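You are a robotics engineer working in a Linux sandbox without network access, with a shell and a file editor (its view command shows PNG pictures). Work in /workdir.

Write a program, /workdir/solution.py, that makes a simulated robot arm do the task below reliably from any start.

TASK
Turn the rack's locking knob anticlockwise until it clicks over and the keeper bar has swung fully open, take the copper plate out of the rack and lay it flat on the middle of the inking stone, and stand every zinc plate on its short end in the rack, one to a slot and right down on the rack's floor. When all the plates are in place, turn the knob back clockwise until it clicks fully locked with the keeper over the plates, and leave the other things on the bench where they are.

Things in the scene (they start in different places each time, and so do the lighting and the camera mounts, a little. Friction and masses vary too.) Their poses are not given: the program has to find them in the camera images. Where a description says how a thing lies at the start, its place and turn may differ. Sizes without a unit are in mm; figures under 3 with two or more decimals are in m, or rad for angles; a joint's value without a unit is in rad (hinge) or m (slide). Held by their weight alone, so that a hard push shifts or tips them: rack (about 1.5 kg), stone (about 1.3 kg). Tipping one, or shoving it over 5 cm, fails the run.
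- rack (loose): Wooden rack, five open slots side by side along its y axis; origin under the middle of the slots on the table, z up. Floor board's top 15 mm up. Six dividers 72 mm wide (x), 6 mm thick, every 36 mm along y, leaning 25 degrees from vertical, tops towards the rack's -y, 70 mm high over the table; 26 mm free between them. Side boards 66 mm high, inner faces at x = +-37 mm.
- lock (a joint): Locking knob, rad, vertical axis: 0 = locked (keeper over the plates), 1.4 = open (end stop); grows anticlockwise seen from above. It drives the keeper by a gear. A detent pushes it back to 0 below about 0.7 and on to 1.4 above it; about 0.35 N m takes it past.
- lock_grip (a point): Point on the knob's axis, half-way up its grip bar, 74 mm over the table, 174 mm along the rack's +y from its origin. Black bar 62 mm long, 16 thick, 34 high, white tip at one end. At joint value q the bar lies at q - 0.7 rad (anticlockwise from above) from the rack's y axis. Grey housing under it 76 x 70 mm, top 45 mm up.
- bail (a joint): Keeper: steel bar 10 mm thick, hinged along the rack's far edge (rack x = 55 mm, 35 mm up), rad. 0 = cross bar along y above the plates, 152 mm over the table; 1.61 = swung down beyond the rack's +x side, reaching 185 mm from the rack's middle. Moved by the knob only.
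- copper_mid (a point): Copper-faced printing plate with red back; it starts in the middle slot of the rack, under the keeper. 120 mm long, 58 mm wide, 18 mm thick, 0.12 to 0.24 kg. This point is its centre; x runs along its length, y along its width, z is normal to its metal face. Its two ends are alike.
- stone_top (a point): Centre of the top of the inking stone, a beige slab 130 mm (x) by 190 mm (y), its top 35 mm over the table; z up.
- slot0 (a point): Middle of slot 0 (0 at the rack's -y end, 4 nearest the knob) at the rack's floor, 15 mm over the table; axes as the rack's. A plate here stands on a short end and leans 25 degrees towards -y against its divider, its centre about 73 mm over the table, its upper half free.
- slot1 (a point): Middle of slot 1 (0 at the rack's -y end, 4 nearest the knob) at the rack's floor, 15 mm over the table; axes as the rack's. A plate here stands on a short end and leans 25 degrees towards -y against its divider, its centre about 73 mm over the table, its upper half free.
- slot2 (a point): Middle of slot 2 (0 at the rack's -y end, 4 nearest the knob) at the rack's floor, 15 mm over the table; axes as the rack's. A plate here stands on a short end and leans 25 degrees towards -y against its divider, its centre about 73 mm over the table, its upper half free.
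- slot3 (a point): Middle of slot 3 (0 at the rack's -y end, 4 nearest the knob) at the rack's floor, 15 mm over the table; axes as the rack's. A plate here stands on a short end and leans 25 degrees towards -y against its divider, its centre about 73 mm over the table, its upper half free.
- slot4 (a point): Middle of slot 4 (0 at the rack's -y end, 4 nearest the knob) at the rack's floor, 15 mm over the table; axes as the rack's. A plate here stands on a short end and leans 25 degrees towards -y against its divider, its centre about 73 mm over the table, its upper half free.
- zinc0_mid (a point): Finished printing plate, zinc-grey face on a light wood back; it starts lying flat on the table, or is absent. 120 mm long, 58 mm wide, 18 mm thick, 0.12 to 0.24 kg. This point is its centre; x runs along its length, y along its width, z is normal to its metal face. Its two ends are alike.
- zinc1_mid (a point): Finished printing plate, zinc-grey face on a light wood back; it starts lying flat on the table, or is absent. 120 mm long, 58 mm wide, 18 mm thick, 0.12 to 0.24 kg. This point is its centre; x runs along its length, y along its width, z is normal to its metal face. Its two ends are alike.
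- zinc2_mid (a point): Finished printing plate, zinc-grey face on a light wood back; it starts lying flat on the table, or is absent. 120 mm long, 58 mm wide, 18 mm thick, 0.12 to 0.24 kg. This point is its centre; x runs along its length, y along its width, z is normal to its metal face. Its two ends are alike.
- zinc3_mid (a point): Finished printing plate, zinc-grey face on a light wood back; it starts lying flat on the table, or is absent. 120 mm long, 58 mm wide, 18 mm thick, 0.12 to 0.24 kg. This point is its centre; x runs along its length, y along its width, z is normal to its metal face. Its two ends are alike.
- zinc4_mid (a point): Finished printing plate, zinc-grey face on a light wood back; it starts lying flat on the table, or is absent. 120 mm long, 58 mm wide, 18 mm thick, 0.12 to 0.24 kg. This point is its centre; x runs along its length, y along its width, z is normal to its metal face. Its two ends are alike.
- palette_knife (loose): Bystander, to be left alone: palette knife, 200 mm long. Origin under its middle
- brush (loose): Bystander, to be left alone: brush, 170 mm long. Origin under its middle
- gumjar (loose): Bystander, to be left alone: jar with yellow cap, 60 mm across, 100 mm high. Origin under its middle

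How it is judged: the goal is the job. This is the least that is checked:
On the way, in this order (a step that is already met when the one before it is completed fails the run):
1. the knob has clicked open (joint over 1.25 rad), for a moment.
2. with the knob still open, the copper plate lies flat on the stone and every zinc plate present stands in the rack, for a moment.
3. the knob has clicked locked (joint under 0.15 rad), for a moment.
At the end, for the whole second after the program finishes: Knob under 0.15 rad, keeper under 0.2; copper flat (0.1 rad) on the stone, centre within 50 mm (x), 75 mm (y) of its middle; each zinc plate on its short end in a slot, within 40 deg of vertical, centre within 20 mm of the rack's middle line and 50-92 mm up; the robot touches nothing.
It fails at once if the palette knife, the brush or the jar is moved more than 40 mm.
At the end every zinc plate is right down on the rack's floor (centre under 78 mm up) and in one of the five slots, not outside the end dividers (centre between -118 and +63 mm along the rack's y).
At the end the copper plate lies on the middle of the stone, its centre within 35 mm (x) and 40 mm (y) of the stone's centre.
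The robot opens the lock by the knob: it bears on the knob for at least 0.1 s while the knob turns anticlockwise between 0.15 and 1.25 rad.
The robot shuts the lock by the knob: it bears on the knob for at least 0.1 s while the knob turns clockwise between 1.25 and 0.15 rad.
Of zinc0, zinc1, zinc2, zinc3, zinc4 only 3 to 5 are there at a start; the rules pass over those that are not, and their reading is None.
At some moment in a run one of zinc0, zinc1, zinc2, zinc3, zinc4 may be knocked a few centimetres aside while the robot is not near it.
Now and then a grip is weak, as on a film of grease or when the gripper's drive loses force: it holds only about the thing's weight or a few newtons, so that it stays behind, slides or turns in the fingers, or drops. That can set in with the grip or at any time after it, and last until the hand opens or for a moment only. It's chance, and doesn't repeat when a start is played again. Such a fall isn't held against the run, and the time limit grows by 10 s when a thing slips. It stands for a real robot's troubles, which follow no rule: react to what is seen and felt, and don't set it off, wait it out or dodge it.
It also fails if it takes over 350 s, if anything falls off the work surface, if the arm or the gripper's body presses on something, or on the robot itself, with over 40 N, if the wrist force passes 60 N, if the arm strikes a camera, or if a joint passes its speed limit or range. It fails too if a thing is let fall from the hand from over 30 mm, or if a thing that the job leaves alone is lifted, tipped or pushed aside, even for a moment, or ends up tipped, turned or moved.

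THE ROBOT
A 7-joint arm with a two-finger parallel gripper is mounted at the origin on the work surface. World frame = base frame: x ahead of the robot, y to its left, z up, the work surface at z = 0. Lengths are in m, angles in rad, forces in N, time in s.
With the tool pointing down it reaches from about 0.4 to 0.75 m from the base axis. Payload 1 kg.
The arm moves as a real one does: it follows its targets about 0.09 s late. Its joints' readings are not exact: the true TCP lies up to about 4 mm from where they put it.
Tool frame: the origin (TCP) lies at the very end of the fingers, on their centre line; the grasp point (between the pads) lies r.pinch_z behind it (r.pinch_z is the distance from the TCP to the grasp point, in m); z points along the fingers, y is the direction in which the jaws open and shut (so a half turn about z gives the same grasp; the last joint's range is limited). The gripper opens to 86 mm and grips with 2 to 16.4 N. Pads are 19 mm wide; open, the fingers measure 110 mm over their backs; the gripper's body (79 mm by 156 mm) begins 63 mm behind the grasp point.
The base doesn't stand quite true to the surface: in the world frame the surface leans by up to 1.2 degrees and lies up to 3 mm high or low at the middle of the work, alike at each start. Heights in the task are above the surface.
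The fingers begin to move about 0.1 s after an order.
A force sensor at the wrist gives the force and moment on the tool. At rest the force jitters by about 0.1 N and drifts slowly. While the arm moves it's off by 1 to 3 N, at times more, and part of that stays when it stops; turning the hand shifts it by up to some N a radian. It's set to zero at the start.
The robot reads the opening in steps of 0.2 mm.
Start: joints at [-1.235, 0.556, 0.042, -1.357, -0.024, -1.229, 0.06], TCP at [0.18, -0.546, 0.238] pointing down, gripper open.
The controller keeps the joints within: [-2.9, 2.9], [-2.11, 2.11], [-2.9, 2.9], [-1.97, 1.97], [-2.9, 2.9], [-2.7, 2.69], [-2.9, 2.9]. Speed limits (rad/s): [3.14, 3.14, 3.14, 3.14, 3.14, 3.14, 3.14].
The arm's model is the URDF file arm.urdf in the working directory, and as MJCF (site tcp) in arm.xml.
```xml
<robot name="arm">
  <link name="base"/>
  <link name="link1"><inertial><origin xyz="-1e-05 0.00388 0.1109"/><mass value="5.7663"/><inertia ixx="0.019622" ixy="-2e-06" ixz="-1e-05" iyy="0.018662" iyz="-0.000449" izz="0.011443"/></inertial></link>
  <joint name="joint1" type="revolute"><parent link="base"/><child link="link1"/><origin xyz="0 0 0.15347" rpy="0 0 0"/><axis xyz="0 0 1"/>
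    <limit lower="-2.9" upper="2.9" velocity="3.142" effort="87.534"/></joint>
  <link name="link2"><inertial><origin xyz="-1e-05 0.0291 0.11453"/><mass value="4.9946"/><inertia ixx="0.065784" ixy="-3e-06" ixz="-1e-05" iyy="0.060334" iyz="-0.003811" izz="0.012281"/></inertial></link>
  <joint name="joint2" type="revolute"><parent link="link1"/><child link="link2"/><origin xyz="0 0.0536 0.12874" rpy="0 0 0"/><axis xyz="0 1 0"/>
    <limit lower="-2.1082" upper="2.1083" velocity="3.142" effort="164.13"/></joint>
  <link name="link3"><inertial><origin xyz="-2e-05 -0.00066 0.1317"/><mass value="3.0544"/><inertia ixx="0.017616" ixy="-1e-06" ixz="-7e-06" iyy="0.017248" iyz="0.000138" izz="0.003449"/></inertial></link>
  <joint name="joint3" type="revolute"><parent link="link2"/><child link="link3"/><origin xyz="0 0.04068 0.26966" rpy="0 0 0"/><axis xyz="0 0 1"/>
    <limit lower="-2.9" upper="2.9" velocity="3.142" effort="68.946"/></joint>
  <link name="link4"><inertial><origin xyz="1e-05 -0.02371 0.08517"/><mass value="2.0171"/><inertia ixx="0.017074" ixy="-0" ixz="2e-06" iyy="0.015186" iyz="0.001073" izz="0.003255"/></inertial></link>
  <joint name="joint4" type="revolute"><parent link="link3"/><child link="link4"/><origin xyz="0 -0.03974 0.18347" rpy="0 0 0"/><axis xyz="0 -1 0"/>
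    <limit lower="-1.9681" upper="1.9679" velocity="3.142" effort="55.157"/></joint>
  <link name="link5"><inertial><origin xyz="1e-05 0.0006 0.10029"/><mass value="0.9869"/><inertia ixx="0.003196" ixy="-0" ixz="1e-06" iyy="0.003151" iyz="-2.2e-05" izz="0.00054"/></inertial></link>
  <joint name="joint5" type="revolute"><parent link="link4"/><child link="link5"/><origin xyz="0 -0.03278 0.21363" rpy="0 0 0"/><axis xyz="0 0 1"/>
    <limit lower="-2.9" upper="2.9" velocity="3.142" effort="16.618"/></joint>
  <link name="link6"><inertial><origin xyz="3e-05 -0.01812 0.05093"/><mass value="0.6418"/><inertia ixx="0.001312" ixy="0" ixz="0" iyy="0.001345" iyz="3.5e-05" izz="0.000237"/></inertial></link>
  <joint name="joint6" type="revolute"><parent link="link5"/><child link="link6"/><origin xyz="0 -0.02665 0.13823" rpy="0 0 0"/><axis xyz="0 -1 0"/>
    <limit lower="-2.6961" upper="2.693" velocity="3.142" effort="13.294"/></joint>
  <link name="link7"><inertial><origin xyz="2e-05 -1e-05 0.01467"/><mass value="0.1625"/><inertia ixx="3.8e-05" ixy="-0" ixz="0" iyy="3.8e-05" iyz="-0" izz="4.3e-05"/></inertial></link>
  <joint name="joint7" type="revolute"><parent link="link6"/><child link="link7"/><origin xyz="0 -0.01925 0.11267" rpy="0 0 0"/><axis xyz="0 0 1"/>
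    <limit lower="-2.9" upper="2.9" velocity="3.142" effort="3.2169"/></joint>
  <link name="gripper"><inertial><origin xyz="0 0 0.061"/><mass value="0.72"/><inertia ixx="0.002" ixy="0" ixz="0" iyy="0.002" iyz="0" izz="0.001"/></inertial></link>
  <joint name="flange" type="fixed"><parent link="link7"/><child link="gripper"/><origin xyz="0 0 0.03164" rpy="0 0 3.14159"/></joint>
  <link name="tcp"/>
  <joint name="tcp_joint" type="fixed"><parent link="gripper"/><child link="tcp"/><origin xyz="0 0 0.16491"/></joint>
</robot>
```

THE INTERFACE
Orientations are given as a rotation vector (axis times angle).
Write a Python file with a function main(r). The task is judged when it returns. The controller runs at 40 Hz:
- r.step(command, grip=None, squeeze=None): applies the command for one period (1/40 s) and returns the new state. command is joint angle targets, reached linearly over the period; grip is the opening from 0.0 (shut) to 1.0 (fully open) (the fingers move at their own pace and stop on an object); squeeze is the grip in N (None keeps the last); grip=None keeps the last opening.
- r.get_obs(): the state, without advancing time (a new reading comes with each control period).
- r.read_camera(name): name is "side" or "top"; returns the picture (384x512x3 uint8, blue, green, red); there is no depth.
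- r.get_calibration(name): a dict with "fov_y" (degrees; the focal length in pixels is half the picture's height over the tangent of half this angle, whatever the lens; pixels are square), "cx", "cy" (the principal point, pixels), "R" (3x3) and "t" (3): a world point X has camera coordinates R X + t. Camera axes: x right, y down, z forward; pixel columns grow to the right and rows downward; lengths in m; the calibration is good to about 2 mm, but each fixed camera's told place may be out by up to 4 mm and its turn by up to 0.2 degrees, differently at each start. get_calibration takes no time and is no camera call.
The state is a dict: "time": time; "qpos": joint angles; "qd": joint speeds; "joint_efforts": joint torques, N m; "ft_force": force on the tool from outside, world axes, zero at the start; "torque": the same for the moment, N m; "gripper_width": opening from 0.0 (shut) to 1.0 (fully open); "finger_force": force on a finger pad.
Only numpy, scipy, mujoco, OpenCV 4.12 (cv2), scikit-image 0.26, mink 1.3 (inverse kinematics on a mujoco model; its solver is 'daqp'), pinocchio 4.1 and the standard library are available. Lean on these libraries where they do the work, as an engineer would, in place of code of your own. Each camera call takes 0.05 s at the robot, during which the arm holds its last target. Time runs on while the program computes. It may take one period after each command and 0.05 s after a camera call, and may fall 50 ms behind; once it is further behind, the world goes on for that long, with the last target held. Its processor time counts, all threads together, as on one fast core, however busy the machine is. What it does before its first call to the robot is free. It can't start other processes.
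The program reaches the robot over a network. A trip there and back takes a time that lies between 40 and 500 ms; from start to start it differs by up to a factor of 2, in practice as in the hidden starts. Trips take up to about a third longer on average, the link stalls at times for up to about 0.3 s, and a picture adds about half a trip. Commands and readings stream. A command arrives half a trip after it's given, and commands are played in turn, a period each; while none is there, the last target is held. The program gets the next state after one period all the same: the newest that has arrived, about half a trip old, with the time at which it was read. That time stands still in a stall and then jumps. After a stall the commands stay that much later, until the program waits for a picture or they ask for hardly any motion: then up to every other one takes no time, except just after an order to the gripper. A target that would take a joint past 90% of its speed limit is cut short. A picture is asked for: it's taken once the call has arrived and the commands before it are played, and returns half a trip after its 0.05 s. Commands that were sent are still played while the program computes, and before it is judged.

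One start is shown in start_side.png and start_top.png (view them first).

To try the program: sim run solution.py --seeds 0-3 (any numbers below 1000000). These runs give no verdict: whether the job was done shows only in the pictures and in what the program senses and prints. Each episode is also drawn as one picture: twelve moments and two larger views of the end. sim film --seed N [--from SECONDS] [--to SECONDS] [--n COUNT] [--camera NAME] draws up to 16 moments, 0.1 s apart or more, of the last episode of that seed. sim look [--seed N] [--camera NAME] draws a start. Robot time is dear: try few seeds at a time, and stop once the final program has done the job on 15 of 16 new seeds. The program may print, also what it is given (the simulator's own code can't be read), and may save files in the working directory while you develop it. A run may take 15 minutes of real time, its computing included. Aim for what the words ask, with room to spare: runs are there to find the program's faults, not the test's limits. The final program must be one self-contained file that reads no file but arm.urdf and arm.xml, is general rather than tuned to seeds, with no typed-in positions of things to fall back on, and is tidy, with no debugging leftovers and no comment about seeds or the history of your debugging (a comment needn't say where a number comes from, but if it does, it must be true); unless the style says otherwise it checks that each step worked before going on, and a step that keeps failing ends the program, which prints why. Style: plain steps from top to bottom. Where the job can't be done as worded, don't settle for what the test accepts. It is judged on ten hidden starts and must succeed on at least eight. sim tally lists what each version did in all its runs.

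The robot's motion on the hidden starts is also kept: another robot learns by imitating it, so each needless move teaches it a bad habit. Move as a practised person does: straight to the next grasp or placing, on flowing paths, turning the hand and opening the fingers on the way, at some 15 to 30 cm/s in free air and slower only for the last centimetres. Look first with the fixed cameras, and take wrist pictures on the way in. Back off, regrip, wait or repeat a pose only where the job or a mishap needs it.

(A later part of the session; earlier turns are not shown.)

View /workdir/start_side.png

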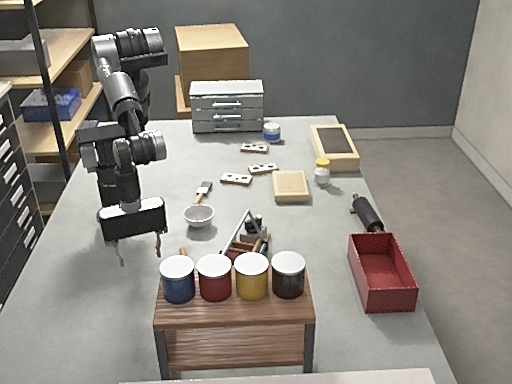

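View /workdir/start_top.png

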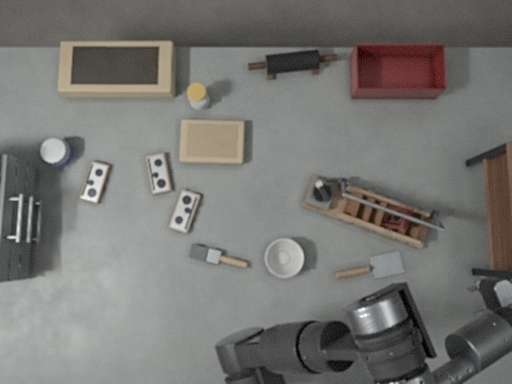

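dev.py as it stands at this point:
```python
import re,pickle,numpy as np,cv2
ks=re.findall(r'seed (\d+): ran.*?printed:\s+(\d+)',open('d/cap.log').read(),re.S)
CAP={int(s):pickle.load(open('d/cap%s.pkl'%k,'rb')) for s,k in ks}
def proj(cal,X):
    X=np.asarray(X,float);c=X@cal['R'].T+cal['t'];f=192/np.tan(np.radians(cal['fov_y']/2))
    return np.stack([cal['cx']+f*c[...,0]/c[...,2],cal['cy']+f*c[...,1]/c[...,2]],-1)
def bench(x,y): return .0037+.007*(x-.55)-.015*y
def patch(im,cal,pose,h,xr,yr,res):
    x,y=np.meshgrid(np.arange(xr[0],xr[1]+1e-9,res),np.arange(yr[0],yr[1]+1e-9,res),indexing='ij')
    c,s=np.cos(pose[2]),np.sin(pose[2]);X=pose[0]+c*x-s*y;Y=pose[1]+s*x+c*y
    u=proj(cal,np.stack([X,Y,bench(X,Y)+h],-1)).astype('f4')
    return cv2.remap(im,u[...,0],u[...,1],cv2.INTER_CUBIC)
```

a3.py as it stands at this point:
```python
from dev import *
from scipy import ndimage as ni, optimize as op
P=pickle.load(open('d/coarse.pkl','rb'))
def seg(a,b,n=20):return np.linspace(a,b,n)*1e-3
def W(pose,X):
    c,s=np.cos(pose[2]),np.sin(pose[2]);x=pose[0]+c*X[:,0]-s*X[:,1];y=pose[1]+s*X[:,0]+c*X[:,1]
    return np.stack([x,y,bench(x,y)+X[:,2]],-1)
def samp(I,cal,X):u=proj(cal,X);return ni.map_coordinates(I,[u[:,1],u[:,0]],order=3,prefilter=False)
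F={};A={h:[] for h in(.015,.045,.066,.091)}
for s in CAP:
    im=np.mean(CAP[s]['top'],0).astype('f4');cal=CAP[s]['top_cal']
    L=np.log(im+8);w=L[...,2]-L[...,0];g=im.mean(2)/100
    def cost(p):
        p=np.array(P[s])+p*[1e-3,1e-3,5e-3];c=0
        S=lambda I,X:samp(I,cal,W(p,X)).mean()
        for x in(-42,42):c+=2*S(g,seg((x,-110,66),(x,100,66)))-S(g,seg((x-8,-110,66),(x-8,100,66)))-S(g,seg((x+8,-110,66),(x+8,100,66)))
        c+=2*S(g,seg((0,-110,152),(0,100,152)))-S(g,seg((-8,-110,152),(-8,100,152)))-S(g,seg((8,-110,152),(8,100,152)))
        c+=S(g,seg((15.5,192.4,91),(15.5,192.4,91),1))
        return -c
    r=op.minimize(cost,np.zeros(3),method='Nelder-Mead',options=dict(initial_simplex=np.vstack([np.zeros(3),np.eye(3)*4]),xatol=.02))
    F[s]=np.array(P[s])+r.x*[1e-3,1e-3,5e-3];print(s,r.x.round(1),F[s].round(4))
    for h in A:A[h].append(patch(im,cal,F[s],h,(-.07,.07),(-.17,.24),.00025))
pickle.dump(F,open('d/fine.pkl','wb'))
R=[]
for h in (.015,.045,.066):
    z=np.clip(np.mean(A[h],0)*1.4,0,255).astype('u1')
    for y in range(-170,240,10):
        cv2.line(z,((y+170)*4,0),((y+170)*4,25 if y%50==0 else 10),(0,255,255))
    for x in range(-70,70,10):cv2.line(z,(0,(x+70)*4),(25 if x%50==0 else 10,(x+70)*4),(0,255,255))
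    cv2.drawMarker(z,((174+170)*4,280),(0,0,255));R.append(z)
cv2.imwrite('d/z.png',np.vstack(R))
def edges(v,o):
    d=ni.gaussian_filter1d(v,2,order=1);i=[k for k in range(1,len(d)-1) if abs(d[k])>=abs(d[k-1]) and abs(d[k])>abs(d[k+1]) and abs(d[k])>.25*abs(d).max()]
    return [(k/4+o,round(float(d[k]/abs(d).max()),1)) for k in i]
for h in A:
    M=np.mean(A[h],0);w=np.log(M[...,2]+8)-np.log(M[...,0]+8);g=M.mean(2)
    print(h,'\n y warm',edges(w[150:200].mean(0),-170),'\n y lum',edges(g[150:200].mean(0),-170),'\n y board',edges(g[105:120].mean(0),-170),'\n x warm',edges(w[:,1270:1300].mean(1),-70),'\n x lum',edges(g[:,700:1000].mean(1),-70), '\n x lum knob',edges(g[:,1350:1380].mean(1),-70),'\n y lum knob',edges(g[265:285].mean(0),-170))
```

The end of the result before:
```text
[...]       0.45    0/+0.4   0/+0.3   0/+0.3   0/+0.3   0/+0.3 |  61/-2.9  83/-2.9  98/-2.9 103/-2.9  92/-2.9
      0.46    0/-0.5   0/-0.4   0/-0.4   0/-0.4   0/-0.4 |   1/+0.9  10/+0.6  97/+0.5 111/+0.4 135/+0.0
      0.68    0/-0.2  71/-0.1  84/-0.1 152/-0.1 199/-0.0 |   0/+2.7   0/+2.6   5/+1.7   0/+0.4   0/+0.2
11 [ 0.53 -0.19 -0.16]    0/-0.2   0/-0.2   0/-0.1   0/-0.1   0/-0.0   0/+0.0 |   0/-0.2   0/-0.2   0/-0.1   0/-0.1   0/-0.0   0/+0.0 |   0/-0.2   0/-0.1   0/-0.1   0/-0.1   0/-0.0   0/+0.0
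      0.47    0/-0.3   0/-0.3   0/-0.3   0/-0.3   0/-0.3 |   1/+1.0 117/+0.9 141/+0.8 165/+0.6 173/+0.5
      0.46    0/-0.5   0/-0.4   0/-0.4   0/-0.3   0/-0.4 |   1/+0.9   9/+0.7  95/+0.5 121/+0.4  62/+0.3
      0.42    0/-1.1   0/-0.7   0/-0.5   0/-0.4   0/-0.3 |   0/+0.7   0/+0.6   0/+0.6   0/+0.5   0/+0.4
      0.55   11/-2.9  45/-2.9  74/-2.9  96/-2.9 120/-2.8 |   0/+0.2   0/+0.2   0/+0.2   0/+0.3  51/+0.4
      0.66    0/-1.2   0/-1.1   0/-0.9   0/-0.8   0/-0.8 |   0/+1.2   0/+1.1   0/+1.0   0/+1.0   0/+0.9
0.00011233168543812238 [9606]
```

```bash
cd /workdir; cat > solution.py <<'E'
"""Unlock the plate rack, lay the copper plate on the stone, rack the zinc plates and lock up.

Lengths are in metres and angles in radians. A planar pose is (x, y, yaw) on the bench.
"""
from collections import deque, namedtuple
from itertools import permutations, product

import cv2
import mink
import mujoco
import numpy as np
from scipy.ndimage import map_coordinates, uniform_filter1d
from scipy.optimize import minimize
from scipy.spatial.transform import Rotation

cv2.setNumThreads(1)

UP = np.array([0.0, 0.0, 1.0])
PERIOD = 1 / 40

PLATE_LENGTH, PLATE_WIDTH, PLATE_THICK = 0.120, 0.058, 0.018
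STONE_SIZE, STONE_HEIGHT = (0.130, 0.190), 0.035
SLOTS, SLOT_PITCH, RACK_FLOOR, LEAN = 5, 0.036, 0.015, np.radians(25)
KNOB_Y, KNOB_TOP, KNOB_LOCKED, KNOB_OPEN = 0.174, 0.091, 0.0, 1.4
JAW_SPAN, SQUEEZE = 0.086, 16.4
FREE_SPEED, NEAR_SPEED, TOUCH_SPEED = 0.28, 0.08, 0.018


class Failure(Exception):
    """A step could not be done; the message says why."""


# ---------------------------------------------------------------- geometry

def bench_height(x, y):
    """The leaning work surface in the robot's frame, measured by touching it."""
    return 0.0037 + 0.007 * (x - 0.55) - 0.015 * y


BENCH_TILT = Rotation.from_rotvec([-0.015, -0.007, 0.0]).as_matrix()


def axes(yaw):
    """Axes of a thing that stands on the bench."""
    c, s = np.cos(yaw), np.sin(yaw)
    return BENCH_TILT @ np.array([[c, -s, 0], [s, c, 0], [0, 0, 1]])


def to_world(pose, points):
    return np.asarray(points) @ axes(pose[2]).T + [pose[0], pose[1], bench_height(pose[0], pose[1])]


def to_local(pose, points):
    return (np.asarray(points) - to_world(pose, np.zeros(3))) @ axes(pose[2])


def wrap(angle):
    return (angle + np.pi) % (2 * np.pi) - np.pi


def line(a, b, count=16):
    """Points from a to b, both given in millimetres."""
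    return np.linspace(a, b, count) * 1e-3


# An upright box on the bench; its corners are rounded in plan by `radius`.
Box = namedtuple("Box", "pose size height radius", defaults=[0.0])


def clearance(points, boxes):
    """Least distance from any point to any box (negative inside)."""
    least = np.inf
    for box in boxes:
        local = to_local(box.pose, points)
        side = np.abs(local[:, :2]) - np.asarray(box.size) / 2 + box.radius
        plan = np.linalg.norm(np.maximum(side, 0), axis=1) + np.minimum(side.max(1), 0) - box.radius
        least = min(least, np.maximum(plan, local[:, 2] - box.height).min())
    return least


# ---------------------------------------------------------------- vision

MAP_ORIGIN, MAP_SHAPE, MAP_STEP = np.array([0.10, -0.64]), (336, 528), 0.0025


class View:
    """One camera picture, as brightness and as colour ratios that shadows leave alone."""

    def __init__(self, picture, calibration):
        self.cal = calibration
        self.focal = picture.shape[0] / 2 / np.tan(np.radians(calibration["fov_y"]) / 2)
        colour = picture.astype(np.float32)
        blue, green, red = cv2.split(np.log(cv2.GaussianBlur(colour, (0, 0), 0.8) + 8))
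        self.grey = colour.mean(2) / np.float32(np.median(colour[::4, ::4]))
        self.warm = red - blue - np.median((red - blue)[::4, ::4])
        self.red = red - green - np.median((red - green)[::4, ::4])

    def project(self, points):
        cam = points @ self.cal["R"].T + self.cal["t"]
        return cam[..., :2] / cam[..., 2:] * self.focal + [self.cal["cx"], self.cal["cy"]]

    def sample(self, channel, points):
        return map_coordinates(channel, self.project(points).T[::-1], order=1, mode="nearest")

    def rectify(self, channel, pose, height, corner, shape, step):
        """The channel on a level grid in the pose's frame: rows along x, columns along y."""
        cells = np.array([[0, 0], [shape[0], 0], shape, [0, shape[1]]], np.float32)
        pixels = self.project(to_world(pose, np.c_[cells * step + corner, np.full(4, height)]))
        warp = cv2.getPerspectiveTransform(cells[:, ::-1].copy(), pixels.astype(np.float32))
        return cv2.warpPerspective(channel, warp, shape[::-1], borderMode=cv2.BORDER_REPLICATE,
                                   flags=cv2.INTER_LINEAR | cv2.WARP_INVERSE_MAP)

    def plan(self, channel, height):
        """Map of the whole bench, true to scale for things at this height."""
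        return self.rectify(channel, (0, 0, 0), height, MAP_ORIGIN, MAP_SHAPE, MAP_STEP)


def from_map(column, row):
    return MAP_ORIGIN + np.array([row, column]) * MAP_STEP


def match_outline(mask, shapes, yaws):
    """Best pose and score of weighted rectangles (x0, x1, y0, y1, weight) on a map."""
    mask = cv2.resize(mask.astype(np.float32), None, fx=0.5, fy=0.5, interpolation=cv2.INTER_AREA)
    reach = int(np.abs(np.array(shapes)[:, :4]).max() * 1.3 / (2 * MAP_STEP))
    gx, gy = np.mgrid[-reach:reach + 1, -reach:reach + 1] * 2 * MAP_STEP
    best = (-np.inf, None)
    for yaw in yaws:
        x, y = np.cos(yaw) * gx + np.sin(yaw) * gy, np.cos(yaw) * gy - np.sin(yaw) * gx
        kernel = np.zeros(x.shape, np.float32)
        for x0, x1, y0, y1, weight in shapes:
            kernel[(x > x0) & (x < x1) & (y > y0) & (y < y1)] = weight
        scores = cv2.filter2D(mask, -1, kernel / kernel[kernel > 0].sum(), borderType=cv2.BORDER_CONSTANT)
        _, score, _, (column, row) = cv2.minMaxLoc(scores)
        if score > best[0]:
            best = (score, np.array([*from_map(2 * column + 0.5, 2 * row + 0.5), yaw]))
    return best


def contrast(view, pose, probes):
    """Weighted sum of mean channel values over probes (channel, local points, weight)."""
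    return sum(weight * view.sample(channel, to_world(pose, points)).mean()
               for channel, points, weight in probes)


def refine(view, pose, probes):
    """The nearby pose at which the probes show most contrast."""
    groups = {}
    for channel, points, weight in probes:
        groups.setdefault(id(channel), (channel, []))[1].append(
            np.c_[points, np.full(len(points), weight / len(points))])
    groups = [(channel, np.vstack(rows)) for channel, rows in groups.values()]
    unit = np.array([0.001, 0.001, 0.006])

    def loss(shift):
        return -sum(view.sample(channel, to_world(pose + shift * unit, rows[:, :3])) @ rows[:, 3]
                    for channel, rows in groups)

    simplex = np.vstack([np.zeros(3), 4 * np.eye(3)]) - 1
    fit = minimize(loss, np.zeros(3), method="Nelder-Mead",
                   options={"initial_simplex": simplex, "xatol": 0.1, "fatol": 1.0})
    return pose + fit.x * unit


def edge(channel, points, inward, weight=1.0):
    """Probes for a step up in the channel towards `inward` (mm)."""
    shift = np.asarray(inward) * 1e-3
    return [(channel, points + shift, weight), (channel, points - shift, -weight)]


def ridge(channel, points, across, weight=1.0):
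    """Probes for a bright line between darker flanks `across` (mm) away."""
    shift = np.asarray(across) * 1e-3
    return [(channel, points, 2 * weight), (channel, points + shift, -weight), (channel, points - shift, -weight)]


def bar_direction(knob):
    """Direction of the knob's white tip in the rack's frame."""
    return np.array([-np.sin(knob - 0.7), np.cos(knob - 0.7), 0.0])


def tip_probes(view, knob):
    tip = np.array([0, KNOB_Y, KNOB_TOP]) + 0.0235 * bar_direction(knob)
    ring = np.array([[np.cos(a), np.sin(a), 0] for a in np.arange(8) * np.pi / 4])
    return [(view.grey, tip + 0.005 * ring, 1.0), (view.grey, tip + 0.012 * ring, -1.0)]


def keeper_probes(view, knob):
    x, z = (174, 85) if knob == KNOB_OPEN else (0, 152)
    return ridge(view.grey, line((x, -120, z), (x, 100, z)), (8, 0, 0))


def rack_probes(view, knob):
    """Side boards, the floor board's two ends, the housing's near edge and the knob's tip."""
    return (ridge(view.grey, line((-42, -120, 66), (-42, 100, 66), 24), (8, 0, 0))
            + ridge(view.grey, line((42, -120, 66), (42, 100, 66), 24), (8, 0, 0))
            + edge(view.warm, line((-35, -159, 15), (35, -159, 15)), (0, 4, 0), 2)
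            + edge(view.warm, line((-35, 217, 5), (35, 217, 5)), (0, -4, 0), 2)
            + edge(view.warm, line((-30, 138, 45), (30, 138, 45)), (0, -4, 0), 2)
            + tip_probes(view, knob))


def find_rack(view):
    wood = view.plan(view.warm, 0.03) > 0.2
    shapes = [(-0.075, 0.075, -0.185, 0.24, -1), (-0.053, 0.053, -0.155, 0.218, 1), (-0.034, 0.034, 0.142, 0.204, -2)]
    score, pose = match_outline(wood, shapes, np.radians(np.arange(-45, 46, 3)))
    if score < 0.5:
        raise Failure("the rack is not to be seen")
    for _ in range(2):
        pose = refine(view, pose, rack_probes(view, KNOB_LOCKED) + keeper_probes(view, KNOB_LOCKED))
    return pose


def find_stone(view):
    beige = (view.plan(view.warm, STONE_HEIGHT) > 0.12) & (view.plan(view.red, STONE_HEIGHT) < 0.2)
    x, y = np.array(STONE_SIZE) / 2
    shapes = [(-x - 0.02, x + 0.02, -y - 0.02, y + 0.02, -1), (-x, x, -y, y, 1)]
    score, pose = match_outline(beige, shapes, np.radians(np.arange(-90, 90, 5)))
    if score < 0.6:
        raise Failure("the stone is not to be seen")
    return pose


def face_pattern():
    """The printed face of a plate on a 2 mm grid: three dots and a rule."""
    x, y = np.mgrid[-54:54.1:0.5, -24:24.1:0.5]
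    ink = (np.abs(x) < 49) & (np.abs(y - 20) < 2)
    for cx, cy, radius in ((-33, -4, 13), (-5, 8, 8), (30, -6, 11)):
        ink |= np.hypot(x - cx, y - cy) < radius
    return cv2.GaussianBlur(1 - ink.astype(np.float32), (0, 0), 4)[::4, ::4].copy()


FACE = face_pattern()
FACE_CORNER = np.array([-0.054, -0.024])

# A plate lying flat: `base` is the height of what it lies on.
Plate = namedtuple("Plate", "pose base copper")


def face_score(view, pose, height):
    patch = view.rectify(view.grey, pose, height, FACE_CORNER, FACE.shape, 0.002)
    return cv2.matchTemplate(patch, FACE, cv2.TM_CCOEFF_NORMED)[0, 0]


def fit_face(view, pose, height):
    """Align the face pattern with the picture; returns the pose and its correlation."""
    margin = 8
    patch = view.rectify(view.grey, pose, height, FACE_CORNER - margin * 0.002,
                         (FACE.shape[0] + 2 * margin, FACE.shape[1] + 2 * margin), 0.002)
    start = np.array([[1, 0, margin], [0, 1, margin]], np.float32)
    try:
        score, warp = cv2.findTransformECC(FACE, patch, start, cv2.MOTION_EUCLIDEAN, (3, 20, 1e-4), None, 1)
    except cv2.error:
        return pose, 0.0
    middle = (np.array(FACE.shape[::-1]) - 1) / 2
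    dy, dx = (warp @ [*middle, 1] - middle - margin) * 0.002
    return np.array([*to_world(pose, [dx, dy, 0])[:2], pose[2] + np.arcsin(warp[0, 1])]), score


def find_faces(view):
    """Poses of plates lying face up, from pairs of dark dots the right distance apart."""
    shade = np.log(view.plan(view.grey, PLATE_THICK) + 0.1)
    dots = cv2.GaussianBlur(shade, (0, 0), 5.5) - cv2.GaussianBlur(shade, (0, 0), 2.8)
    peaks = np.argwhere((dots > 0.06) & (dots == cv2.dilate(dots, np.ones((7, 7))))) * MAP_STEP + MAP_ORIGIN
    apart = np.linalg.norm(peaks[:, None] - peaks, axis=2)
    fits = []
    for i, j in np.argwhere(np.abs(apart - 0.064) < 0.007):
        dx, dy = peaks[j] - peaks[i]
        yaw = np.arctan2(dy, dx) + 0.03
        pose = np.array([*((peaks[i] + peaks[j]) / 2 + axes(yaw)[:2, :2] @ [0.0015, 0.005]), yaw])
        if face_score(view, pose, PLATE_THICK) > 0.5:
            fits.append(fit_face(view, pose, PLATE_THICK))
    poses = []
    for pose, score in sorted(fits, key=lambda fit: -fit[1]):
        if score > 0.75 and all(np.linalg.norm(pose[:2] - other[:2]) > 0.03 for other in poses):
            poses.append(pose)
    return poses


def blobs(mask):
    """Pose, length and width of the smallest rectangle round each patch of a map."""
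    for outline in cv2.findContours(mask.astype(np.uint8), cv2.RETR_EXTERNAL, cv2.CHAIN_APPROX_SIMPLE)[0]:
        centre, (across, along), degrees = cv2.minAreaRect(outline)
        yaw = -np.radians(degrees) + (np.pi / 2 if across > along else 0)
        yield (np.array([*from_map(*centre), yaw]),
               (max(across, along) + 1) * MAP_STEP, (min(across, along) + 1) * MAP_STEP)


def find_bystanders(view):
    """Boxes round the brush and knife (by their wooden handles), the bowl and the jars."""
    boxes = []
    edges = cv2.morphologyEx(view.grey, cv2.MORPH_GRADIENT, np.ones((3, 3)))
    for pose, length, width in blobs(view.plan(view.warm, 0.012) > 0.22):
        if 0.06 < length < 0.115 and 0.012 < width < 0.034:
            beyond = np.mgrid[0.05:0.12:8j, -0.024:0.024:9j, 0.01:0.01:1j].reshape(3, -1).T
            head = max((1, -1), key=lambda end: view.sample(edges, to_world(pose, beyond * [end, 1, 1])).mean())
            centre = to_world(pose, [head * (length / 2 + 0.045), 0, 0])
            boxes += [Box(pose, (length, width), 0.022), Box((*centre[:2], pose[2]), (0.095, 0.044), 0.02)]
    for pose, length, width in blobs(view.plan(view.warm, 0.1) - 2 * view.plan(view.red, 0.1) > 0.25):
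        if 0.04 < width and length < 0.09:
            boxes.append(Box(pose, (0.07, 0.07), 0.1, 0.035))
    picture = np.clip(view.plan(view.grey, 0.05) * 100, 0, 255).astype(np.uint8)
    circles = cv2.HoughCircles(picture, cv2.HOUGH_GRADIENT_ALT, 1, 20, param1=100, param2=0.75, minRadius=13, maxRadius=27)
    for column, row, radius in [] if circles is None else circles[0]:
        radius = radius * MAP_STEP + 0.003
        boxes.append(Box((*from_map(column, row), 0), (2 * radius, 2 * radius), 0.065, radius))
    return boxes
E
cat > v1.py <<'E'
from dev import *
import time,glob,sys
import solution as S
F=pickle.load(open('d/fine.pkl','rb'))
def draw(im,v,boxes,col):
    for b in boxes:
        c=np.array([[1,1],[1,-1],[-1,-1],[-1,1]])*np.array(b.size)/2
        u=v.project(S.to_world(b.pose,np.c_[c,np.full(4,b.height)]))
        cv2.polylines(im,[(u*16).astype('i4')],True,col,1,cv2.LINE_AA,4)
def one(im,cal,ref=None):
    t=[time.process_time()];v=S.View(im,cal);t.append(time.process_time())
    rk=S.find_rack(v);t.append(time.process_time());st=S.find_stone(v);t.append(time.process_time());pl=S.find_faces(v);t.append(time.process_time());by=S.find_bystanders(v);t.append(time.process_time())
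    print(rk.round(3),None if ref is None else ((rk-ref)*1e3).round(1),st.round(2),[round(float(S.face_score(v,p,.018)),2) for p in pl],len(by),(np.diff(t)*1e3).round(), [round(S.contrast(v,rk,f(v,k)),2) for f in (S.tip_probes,S.keeper_probes) for k in (0,1.4)])
    im=im.copy();draw(im,v,by,(0,0,255));draw(im,v,[S.Box(p,(.12,.058),.018) for p in pl],(0,255,0));draw(im,v,[S.Box(st,S.STONE_SIZE,.035),S.Box(rk,(.084,.24),.066)],(255,0,0));return im[50:330]
if __name__=='__main__':
  T=[one(CAP[s]['top'][0],CAP[s]['top_cal'],F[s]) for s in CAP]
  cv2.imwrite('d/z.png',np.vstack([np.hstack(T[i:i+3]) for i in (0,3,6,9)]))
E
python v1.py
```

View /workdir/d/z.png

```text
[ 0.41  -0.353  0.022] [ 0.6 -2.   2.9] [ 0.56  0.13 -0.09] [0.98, 0.97, 0.96] 8 [ 11. 108.  75.  60.  21.] [np.float32(0.7), np.float32(-0.16), np.float32(0.98), np.float32(0.01)]
[ 0.437 -0.32   0.009] [0.5 1.4 3.9] [0.59 0.16 0.09] [0.98, 0.97, 0.89] 7 [ 11. 145. 111.  76.  13.] [np.float32(0.66), np.float32(-0.15), np.float32(0.93), np.float32(-0.01)]
[ 0.52  -0.319 -0.31 ] [1.6 1.6 5.6] [ 0.71 -0.01 -0.09] [0.97, 0.96, 0.95] 7 [  9. 106.  78.  69.  15.] [np.float32(0.7), np.float32(-0.22), np.float32(1.12), np.float32(0.01)]
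[ 0.428 -0.329 -0.114] [0.8 0.2 3.6] [ 0.68 -0.06  0.09] [0.97, 0.96, 0.94] 6 [  9. 104.  78.  57.  14.] [np.float32(0.69), np.float32(-0.17), np.float32(0.74), np.float32(-0.02)]
[ 0.503 -0.395 -0.314] [1.2 0.9 7. ] [ 0.64  0.08 -0.09] [0.97, 0.93, 0.86, 0.84] 7 [  9. 104.  78.  73.  14.] [np.float32(0.65), np.float32(-0.18), np.float32(0.8), np.float32(0.0)]
[ 0.468 -0.385 -0.028] [ 0.7 -3.5  1.8] [ 0.66 -0.06 -0.09] [0.98, 0.97, 0.97, 0.96, 0.86] 6 [  9. 102.  78.  71.  15.] [np.float32(0.79), np.float32(-0.11), np.float32(0.71), np.float32(0.0)]
[ 0.552 -0.264  0.05 ] [ 0.8 -3.1 -1. ] [0.69 0.04 0.09] [0.97, 0.97, 0.96, 0.96, 0.95] 7 [  9. 102.  79.  69.  15.] [np.float32(0.67), np.float32(-0.11), np.float32(0.97), np.float32(0.02)]
[ 0.42  -0.375 -0.254] [1.1 0.1 3.4] [ 0.65  0.12 -0.09] [0.98, 0.96, 0.96, 0.93] 9 [ 9. 99. 77. 65. 15.] [np.float32(0.68), np.float32(-0.14), np.float32(0.95), np.float32(0.0)]
[ 0.406 -0.356 -0.034] [ 0.6 -2.9  2.1] [ 0.68  0.01 -0.09] [0.99, 0.97, 0.97, 0.92, 0.87] 9 [ 10. 102.  76.  83.  15.] [np.float32(0.77), np.float32(-0.11), np.float32(1.12), np.float32(0.0)]
[ 0.407 -0.309 -0.038] [ 0.7 -3.5  0.3] [ 0.69 -0.03 -0.17] [0.96, 0.95, 0.92, 0.85] 6 [  9. 100.  75.  69.  14.] [np.float32(0.72), np.float32(-0.12), np.float32(0.96), np.float32(-0.0)]
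[ 0.569 -0.283 -0.29 ] [ 0.5 -2.3 -0.5] [ 0.72  0.04 -0.09] [0.98, 0.9, 0.9] 7 [  9. 101.  77.  58.  15.] [np.float32(0.72), np.float32(-0.11), np.float32(0.98), np.float32(0.03)]
[ 0.527 -0.187 -0.157] [ 0.8 -0.   4.3] [ 0.69  0.13 -0.09] [0.96, 0.96, 0.95, 0.95, 0.88] 8 [  9. 105.  83.  75.  14.] [np.float32(0.57), np.float32(-0.13), np.float32(1.0), np.float32(-0.01)]
```

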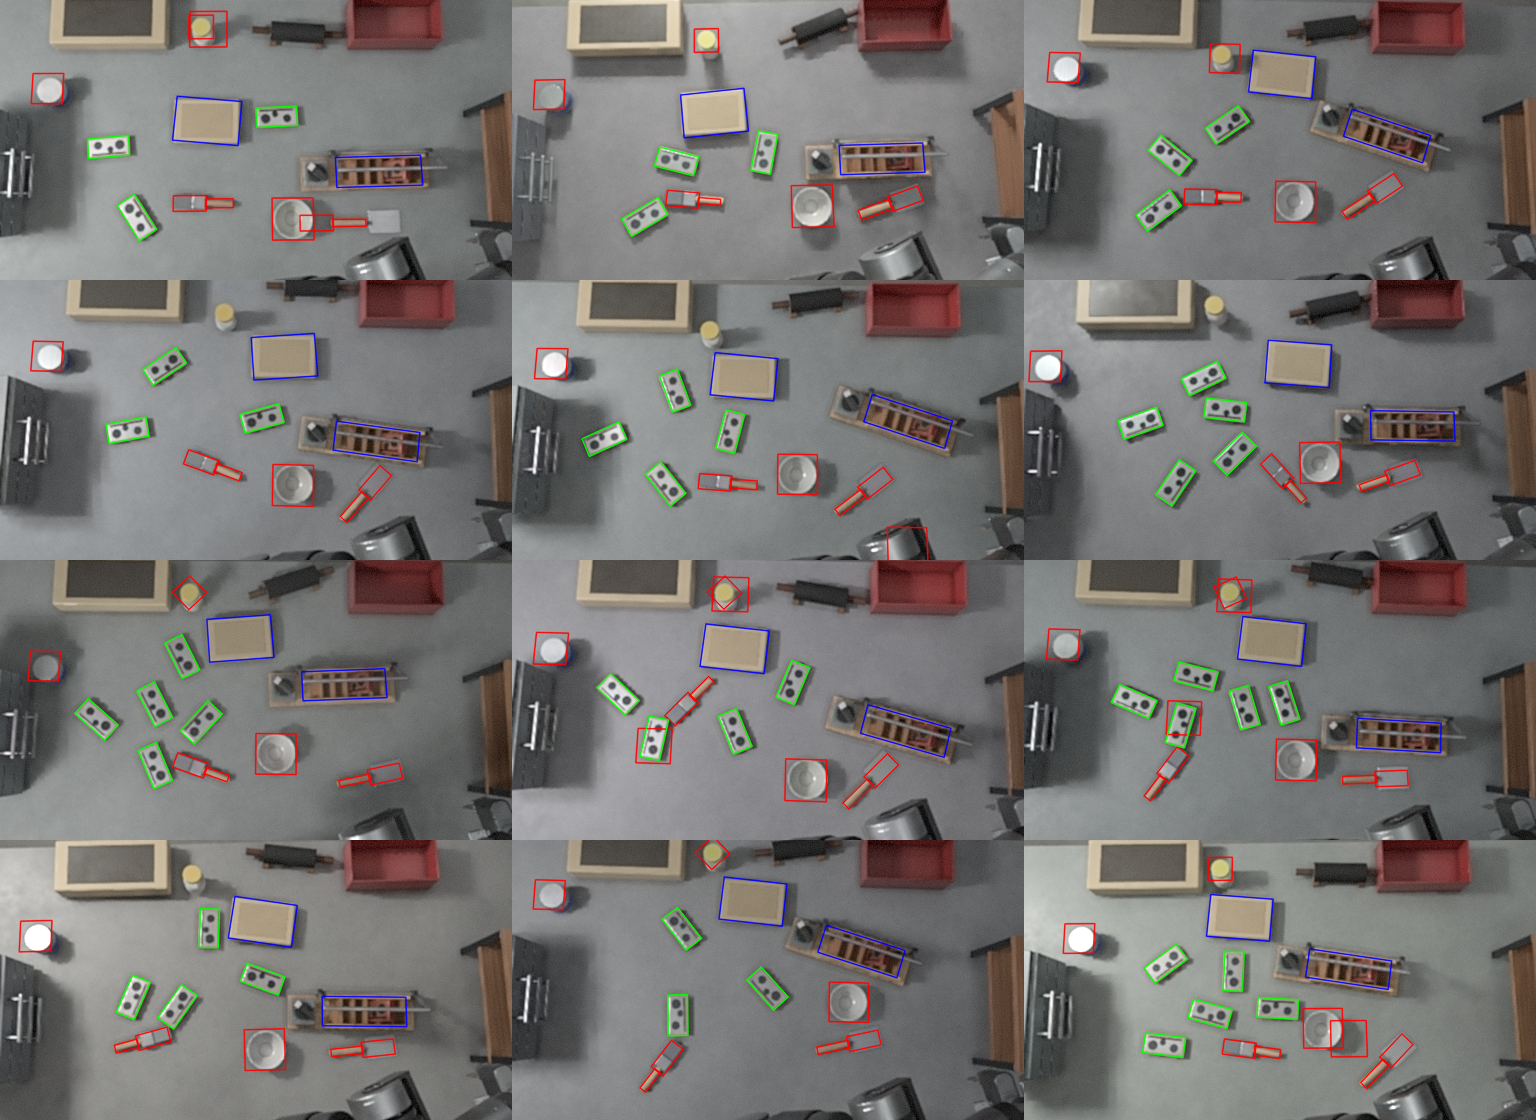

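```bash
cd /workdir; cat > v2.py <<'E'
from dev import *
import solution as S
from solution import line,edge,ridge
F=pickle.load(open('d/fine.pkl','rb'))
np.set_printoptions(linewidth=200,suppress=True)
def cues(v):
  return dict(tip=S.tip_probes(v,0),
   endw=edge(v.warm,line((-35,-159,15),(35,-159,15)),(0,2,0)),
   endg=edge(v.grey,line((-35,-157,15),(35,-157,15)),(0,2,0)),
   frontw=edge(v.warm,line((-35,217,5),(35,217,5)),(0,-2,0)),
   housew=edge(v.warm,line((-30,138,45),(30,138,45)),(0,-2,0)),
   board=sum([edge(v.grey,line((x-3,-132,66),(x+3,-132,66),4),(0,2,0)) for x in(-42,42)],[]),
   boardn=edge(v.grey,line((-45,111,66),(-39,111,66),4),(0,-2,0)),
   div=sum([edge(v.grey,line((-30,y,70),(30,y,70)),(0,2,0)) for y in(27.8,63.5)],[]),
   disc=[(v.grey,np.array([[r*np.cos(a),.174+r*np.sin(a),.055] for a in np.arange(24)*np.pi/12 if abs(S.wrap(a-.87))>.7]),w) for r,w in((.0235,-1),(.028,1))])
R={}
for s in CAP:
 for im in CAP[s]['top']:
  v=S.View(im,CAP[s]['top_cal']);d=np.arange(-8,8,.2);ey=S.axes(F[s][2])[:2,1]
  for k,p in cues(v).items():
    R.setdefault(k,[]).append(d[np.argmax([S.contrast(v,F[s]+[*(ey*x*1e-3),0],p) for x in d])])
 pl=S.find_faces(v);print([[round(float(x),2) for x in (S.face_score(v,p,.018),S.fit_face(v,p,.018)[1],S.face_score(v,S.fit_face(v,p,.018)[0],.018),(S.fit_face(v,p,.018)[0]-p)[2])] for p in pl])
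 j=v.plan(v.warm,.1)-2*v.plan(v.red,.1);print('jar',j.max(),'blue',v.plan(v.warm,.04).min(), 'stone', np.median(j[v.plan(v.warm,.1)>.2]))
for k in R:print(k,np.round(np.mean(R[k]),1),np.round(np.std(R[k]),1),np.round(R[k],1))
E
python v2.py
```

```text
[[0.98, 0.98, 0.98, 0.0], [0.97, 0.97, 0.97, 0.0], [0.96, 0.96, 0.96, 0.0]]
jar 0.3552494 blue -0.41707647 stone -0.04975144
[[0.98, 0.98, 0.98, -0.0], [0.97, 0.97, 0.97, -0.0], [0.89, 0.89, 0.89, -0.0]]
jar 0.34410858 blue -0.4070334 stone -0.056149006
[[0.97, 0.97, 0.97, -0.0], [0.96, 0.96, 0.96, -0.0], [0.95, 0.95, 0.95, -0.0]]
jar 0.32852715 blue -0.47820222 stone -0.001552105
[[0.97, 0.97, 0.97, 0.0], [0.96, 0.96, 0.96, -0.0], [0.94, 0.94, 0.94, 0.0]]
jar 0.30930957 blue -0.43733376 stone 0.020045519
[[0.97, 0.97, 0.97, -0.0], [0.93, 0.93, 0.93, 0.0], [0.86, 0.86, 0.86, 0.0], [0.84, 0.84, 0.84, -0.0]]
jar 0.31484264 blue -0.48055676 stone -0.024897143
[[0.98, 0.98, 0.98, -0.0], [0.97, 0.97, 0.97, 0.0], [0.97, 0.97, 0.97, 0.0], [0.96, 0.96, 0.96, -0.0], [0.85, 0.85, 0.85, 0.0]]
jar 0.2965207 blue -0.5548934 stone -0.03080684
[[0.97, 0.97, 0.97, 0.0], [0.97, 0.97, 0.97, -0.0], [0.96, 0.96, 0.96, -0.0], [0.96, 0.96, 0.96, 0.0], [0.95, 0.95, 0.95, -0.0]]
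jar 0.3291598 blue -0.3904147 stone -0.03260261
[[0.98, 0.98, 0.98, 0.0], [0.96, 0.96, 0.96, -0.0], [0.96, 0.96, 0.96, -0.0], [0.93, 0.93, 0.93, -0.0]]
jar 0.3757584 blue -0.5646268 stone 0.021133512
[[0.99, 0.99, 0.99, 0.0], [0.97, 0.97, 0.97, -0.0], [0.97, 0.97, 0.97, -0.0], [0.92, 0.92, 0.92, 0.0], [0.87, 0.87, 0.87, 0.0]]
jar 0.37902153 blue -0.40830758 stone -0.019498393
[[0.96, 0.96, 0.96, 0.0], [0.95, 0.95, 0.95, 0.0], [0.92, 0.92, 0.92, -0.0], [0.85, 0.85, 0.85, -0.0]]
jar 0.26569748 blue -0.4497037 stone -0.055003762
[[0.98, 0.98, 0.98, 0.0], [0.9, 0.9, 0.9, 0.0], [0.9, 0.9, 0.9, 0.0]]
jar 0.4400871 blue -0.3297457 stone 0.012042284
[[0.96, 0.96, 0.96, -0.0], [0.96, 0.96, 0.96, -0.0], [0.95, 0.95, 0.95, -0.0], [0.95, 0.95, 0.95, -0.0], [0.88, 0.88, 0.88, 0.0]]
jar 0.36945587 blue -0.41608793 stone -0.05232305
tip -1.4 1.9 [-2.4 -2.4  0.4  0.4  2.   2.  -0.4 -0.4  0.6  0.8 -4.  -4.  -3.  -3.6  0.2  0.2 -3.2 -3.  -3.2 -3.2 -2.4 -2.2 -1.  -1. ]
endw -2.3 2.3 [-1.8 -2.2  1.8  1.6 -0.2 -0.2 -1.6 -1.6  0.   0.4 -3.8 -4.  -5.6 -5.8 -1.4 -1.2 -4.2 -4.2 -6.  -6.  -3.4 -3.4 -1.4 -1.4]
endg -0.8 2.2 [-0.6 -2.   2.2  2.2  2.   1.6 -0.4  0.   2.2  2.  -3.6 -2.2 -4.4 -4.2  0.2  0.6 -2.8 -3.  -4.2 -3.6 -1.2 -1.   0.6  0.6]
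frontw 0.8 2.2 [-0.6 -0.6  2.4  2.4  4.8  5.   2.   2.   2.8  2.6 -2.4 -2.4 -2.  -2.   1.8  1.8 -0.6 -0.8 -1.4 -1.4  0.4  0.2  2.6  2.4]
housew -0.2 1.8 [-1.6 -1.6  2.6  2.6  2.   2.   1.   1.   1.6  1.2 -2.  -0.8 -3.  -2.8  1.   1.2 -1.2 -1.6 -2.8 -2.6 -1.2 -1.   0.6  0.6]
board -2.5 2.3 [-3.2 -3.2  0.8  0.6  0.4  0.8 -2.2 -2.4  0.4 -0.4 -5.4 -5.4 -5.4 -5.2 -0.8 -0.8 -4.6 -5.6 -5.6 -5.6 -2.8 -2.4 -1.4 -1.2]
boardn 0.3 2.4 [ 1.6  1.8 -1.6 -1.6  1.6  1.8  0.6  1.   2.6  1.8 -0.8 -0.8 -3.  -2.8  3.2  2.2  1.  -0.4 -1.2 -2.2 -2.4  7.8 -1.6 -1.8]
div -2.0 2.1 [-3.4 -2.8 -0.8 -0.8  0.6  0.6 -0.6 -0.4  1.2  1.4 -4.2 -4.2 -4.2 -4.4 -0.2  0.4 -4.4 -4.2 -5.  -5.  -2.2 -2.4 -1.  -1. ]
disc -3.5 2.6 [-4.6 -3.6  0.4  0.6 -0.2 -1.  -2.2 -0.8 -1.4 -0.8 -6.4 -6.4 -8.  -6.4 -3.4 -1.4 -5.8 -8.  -5.4 -5.6 -5.2 -5.2 -2.8 -0.8]
```

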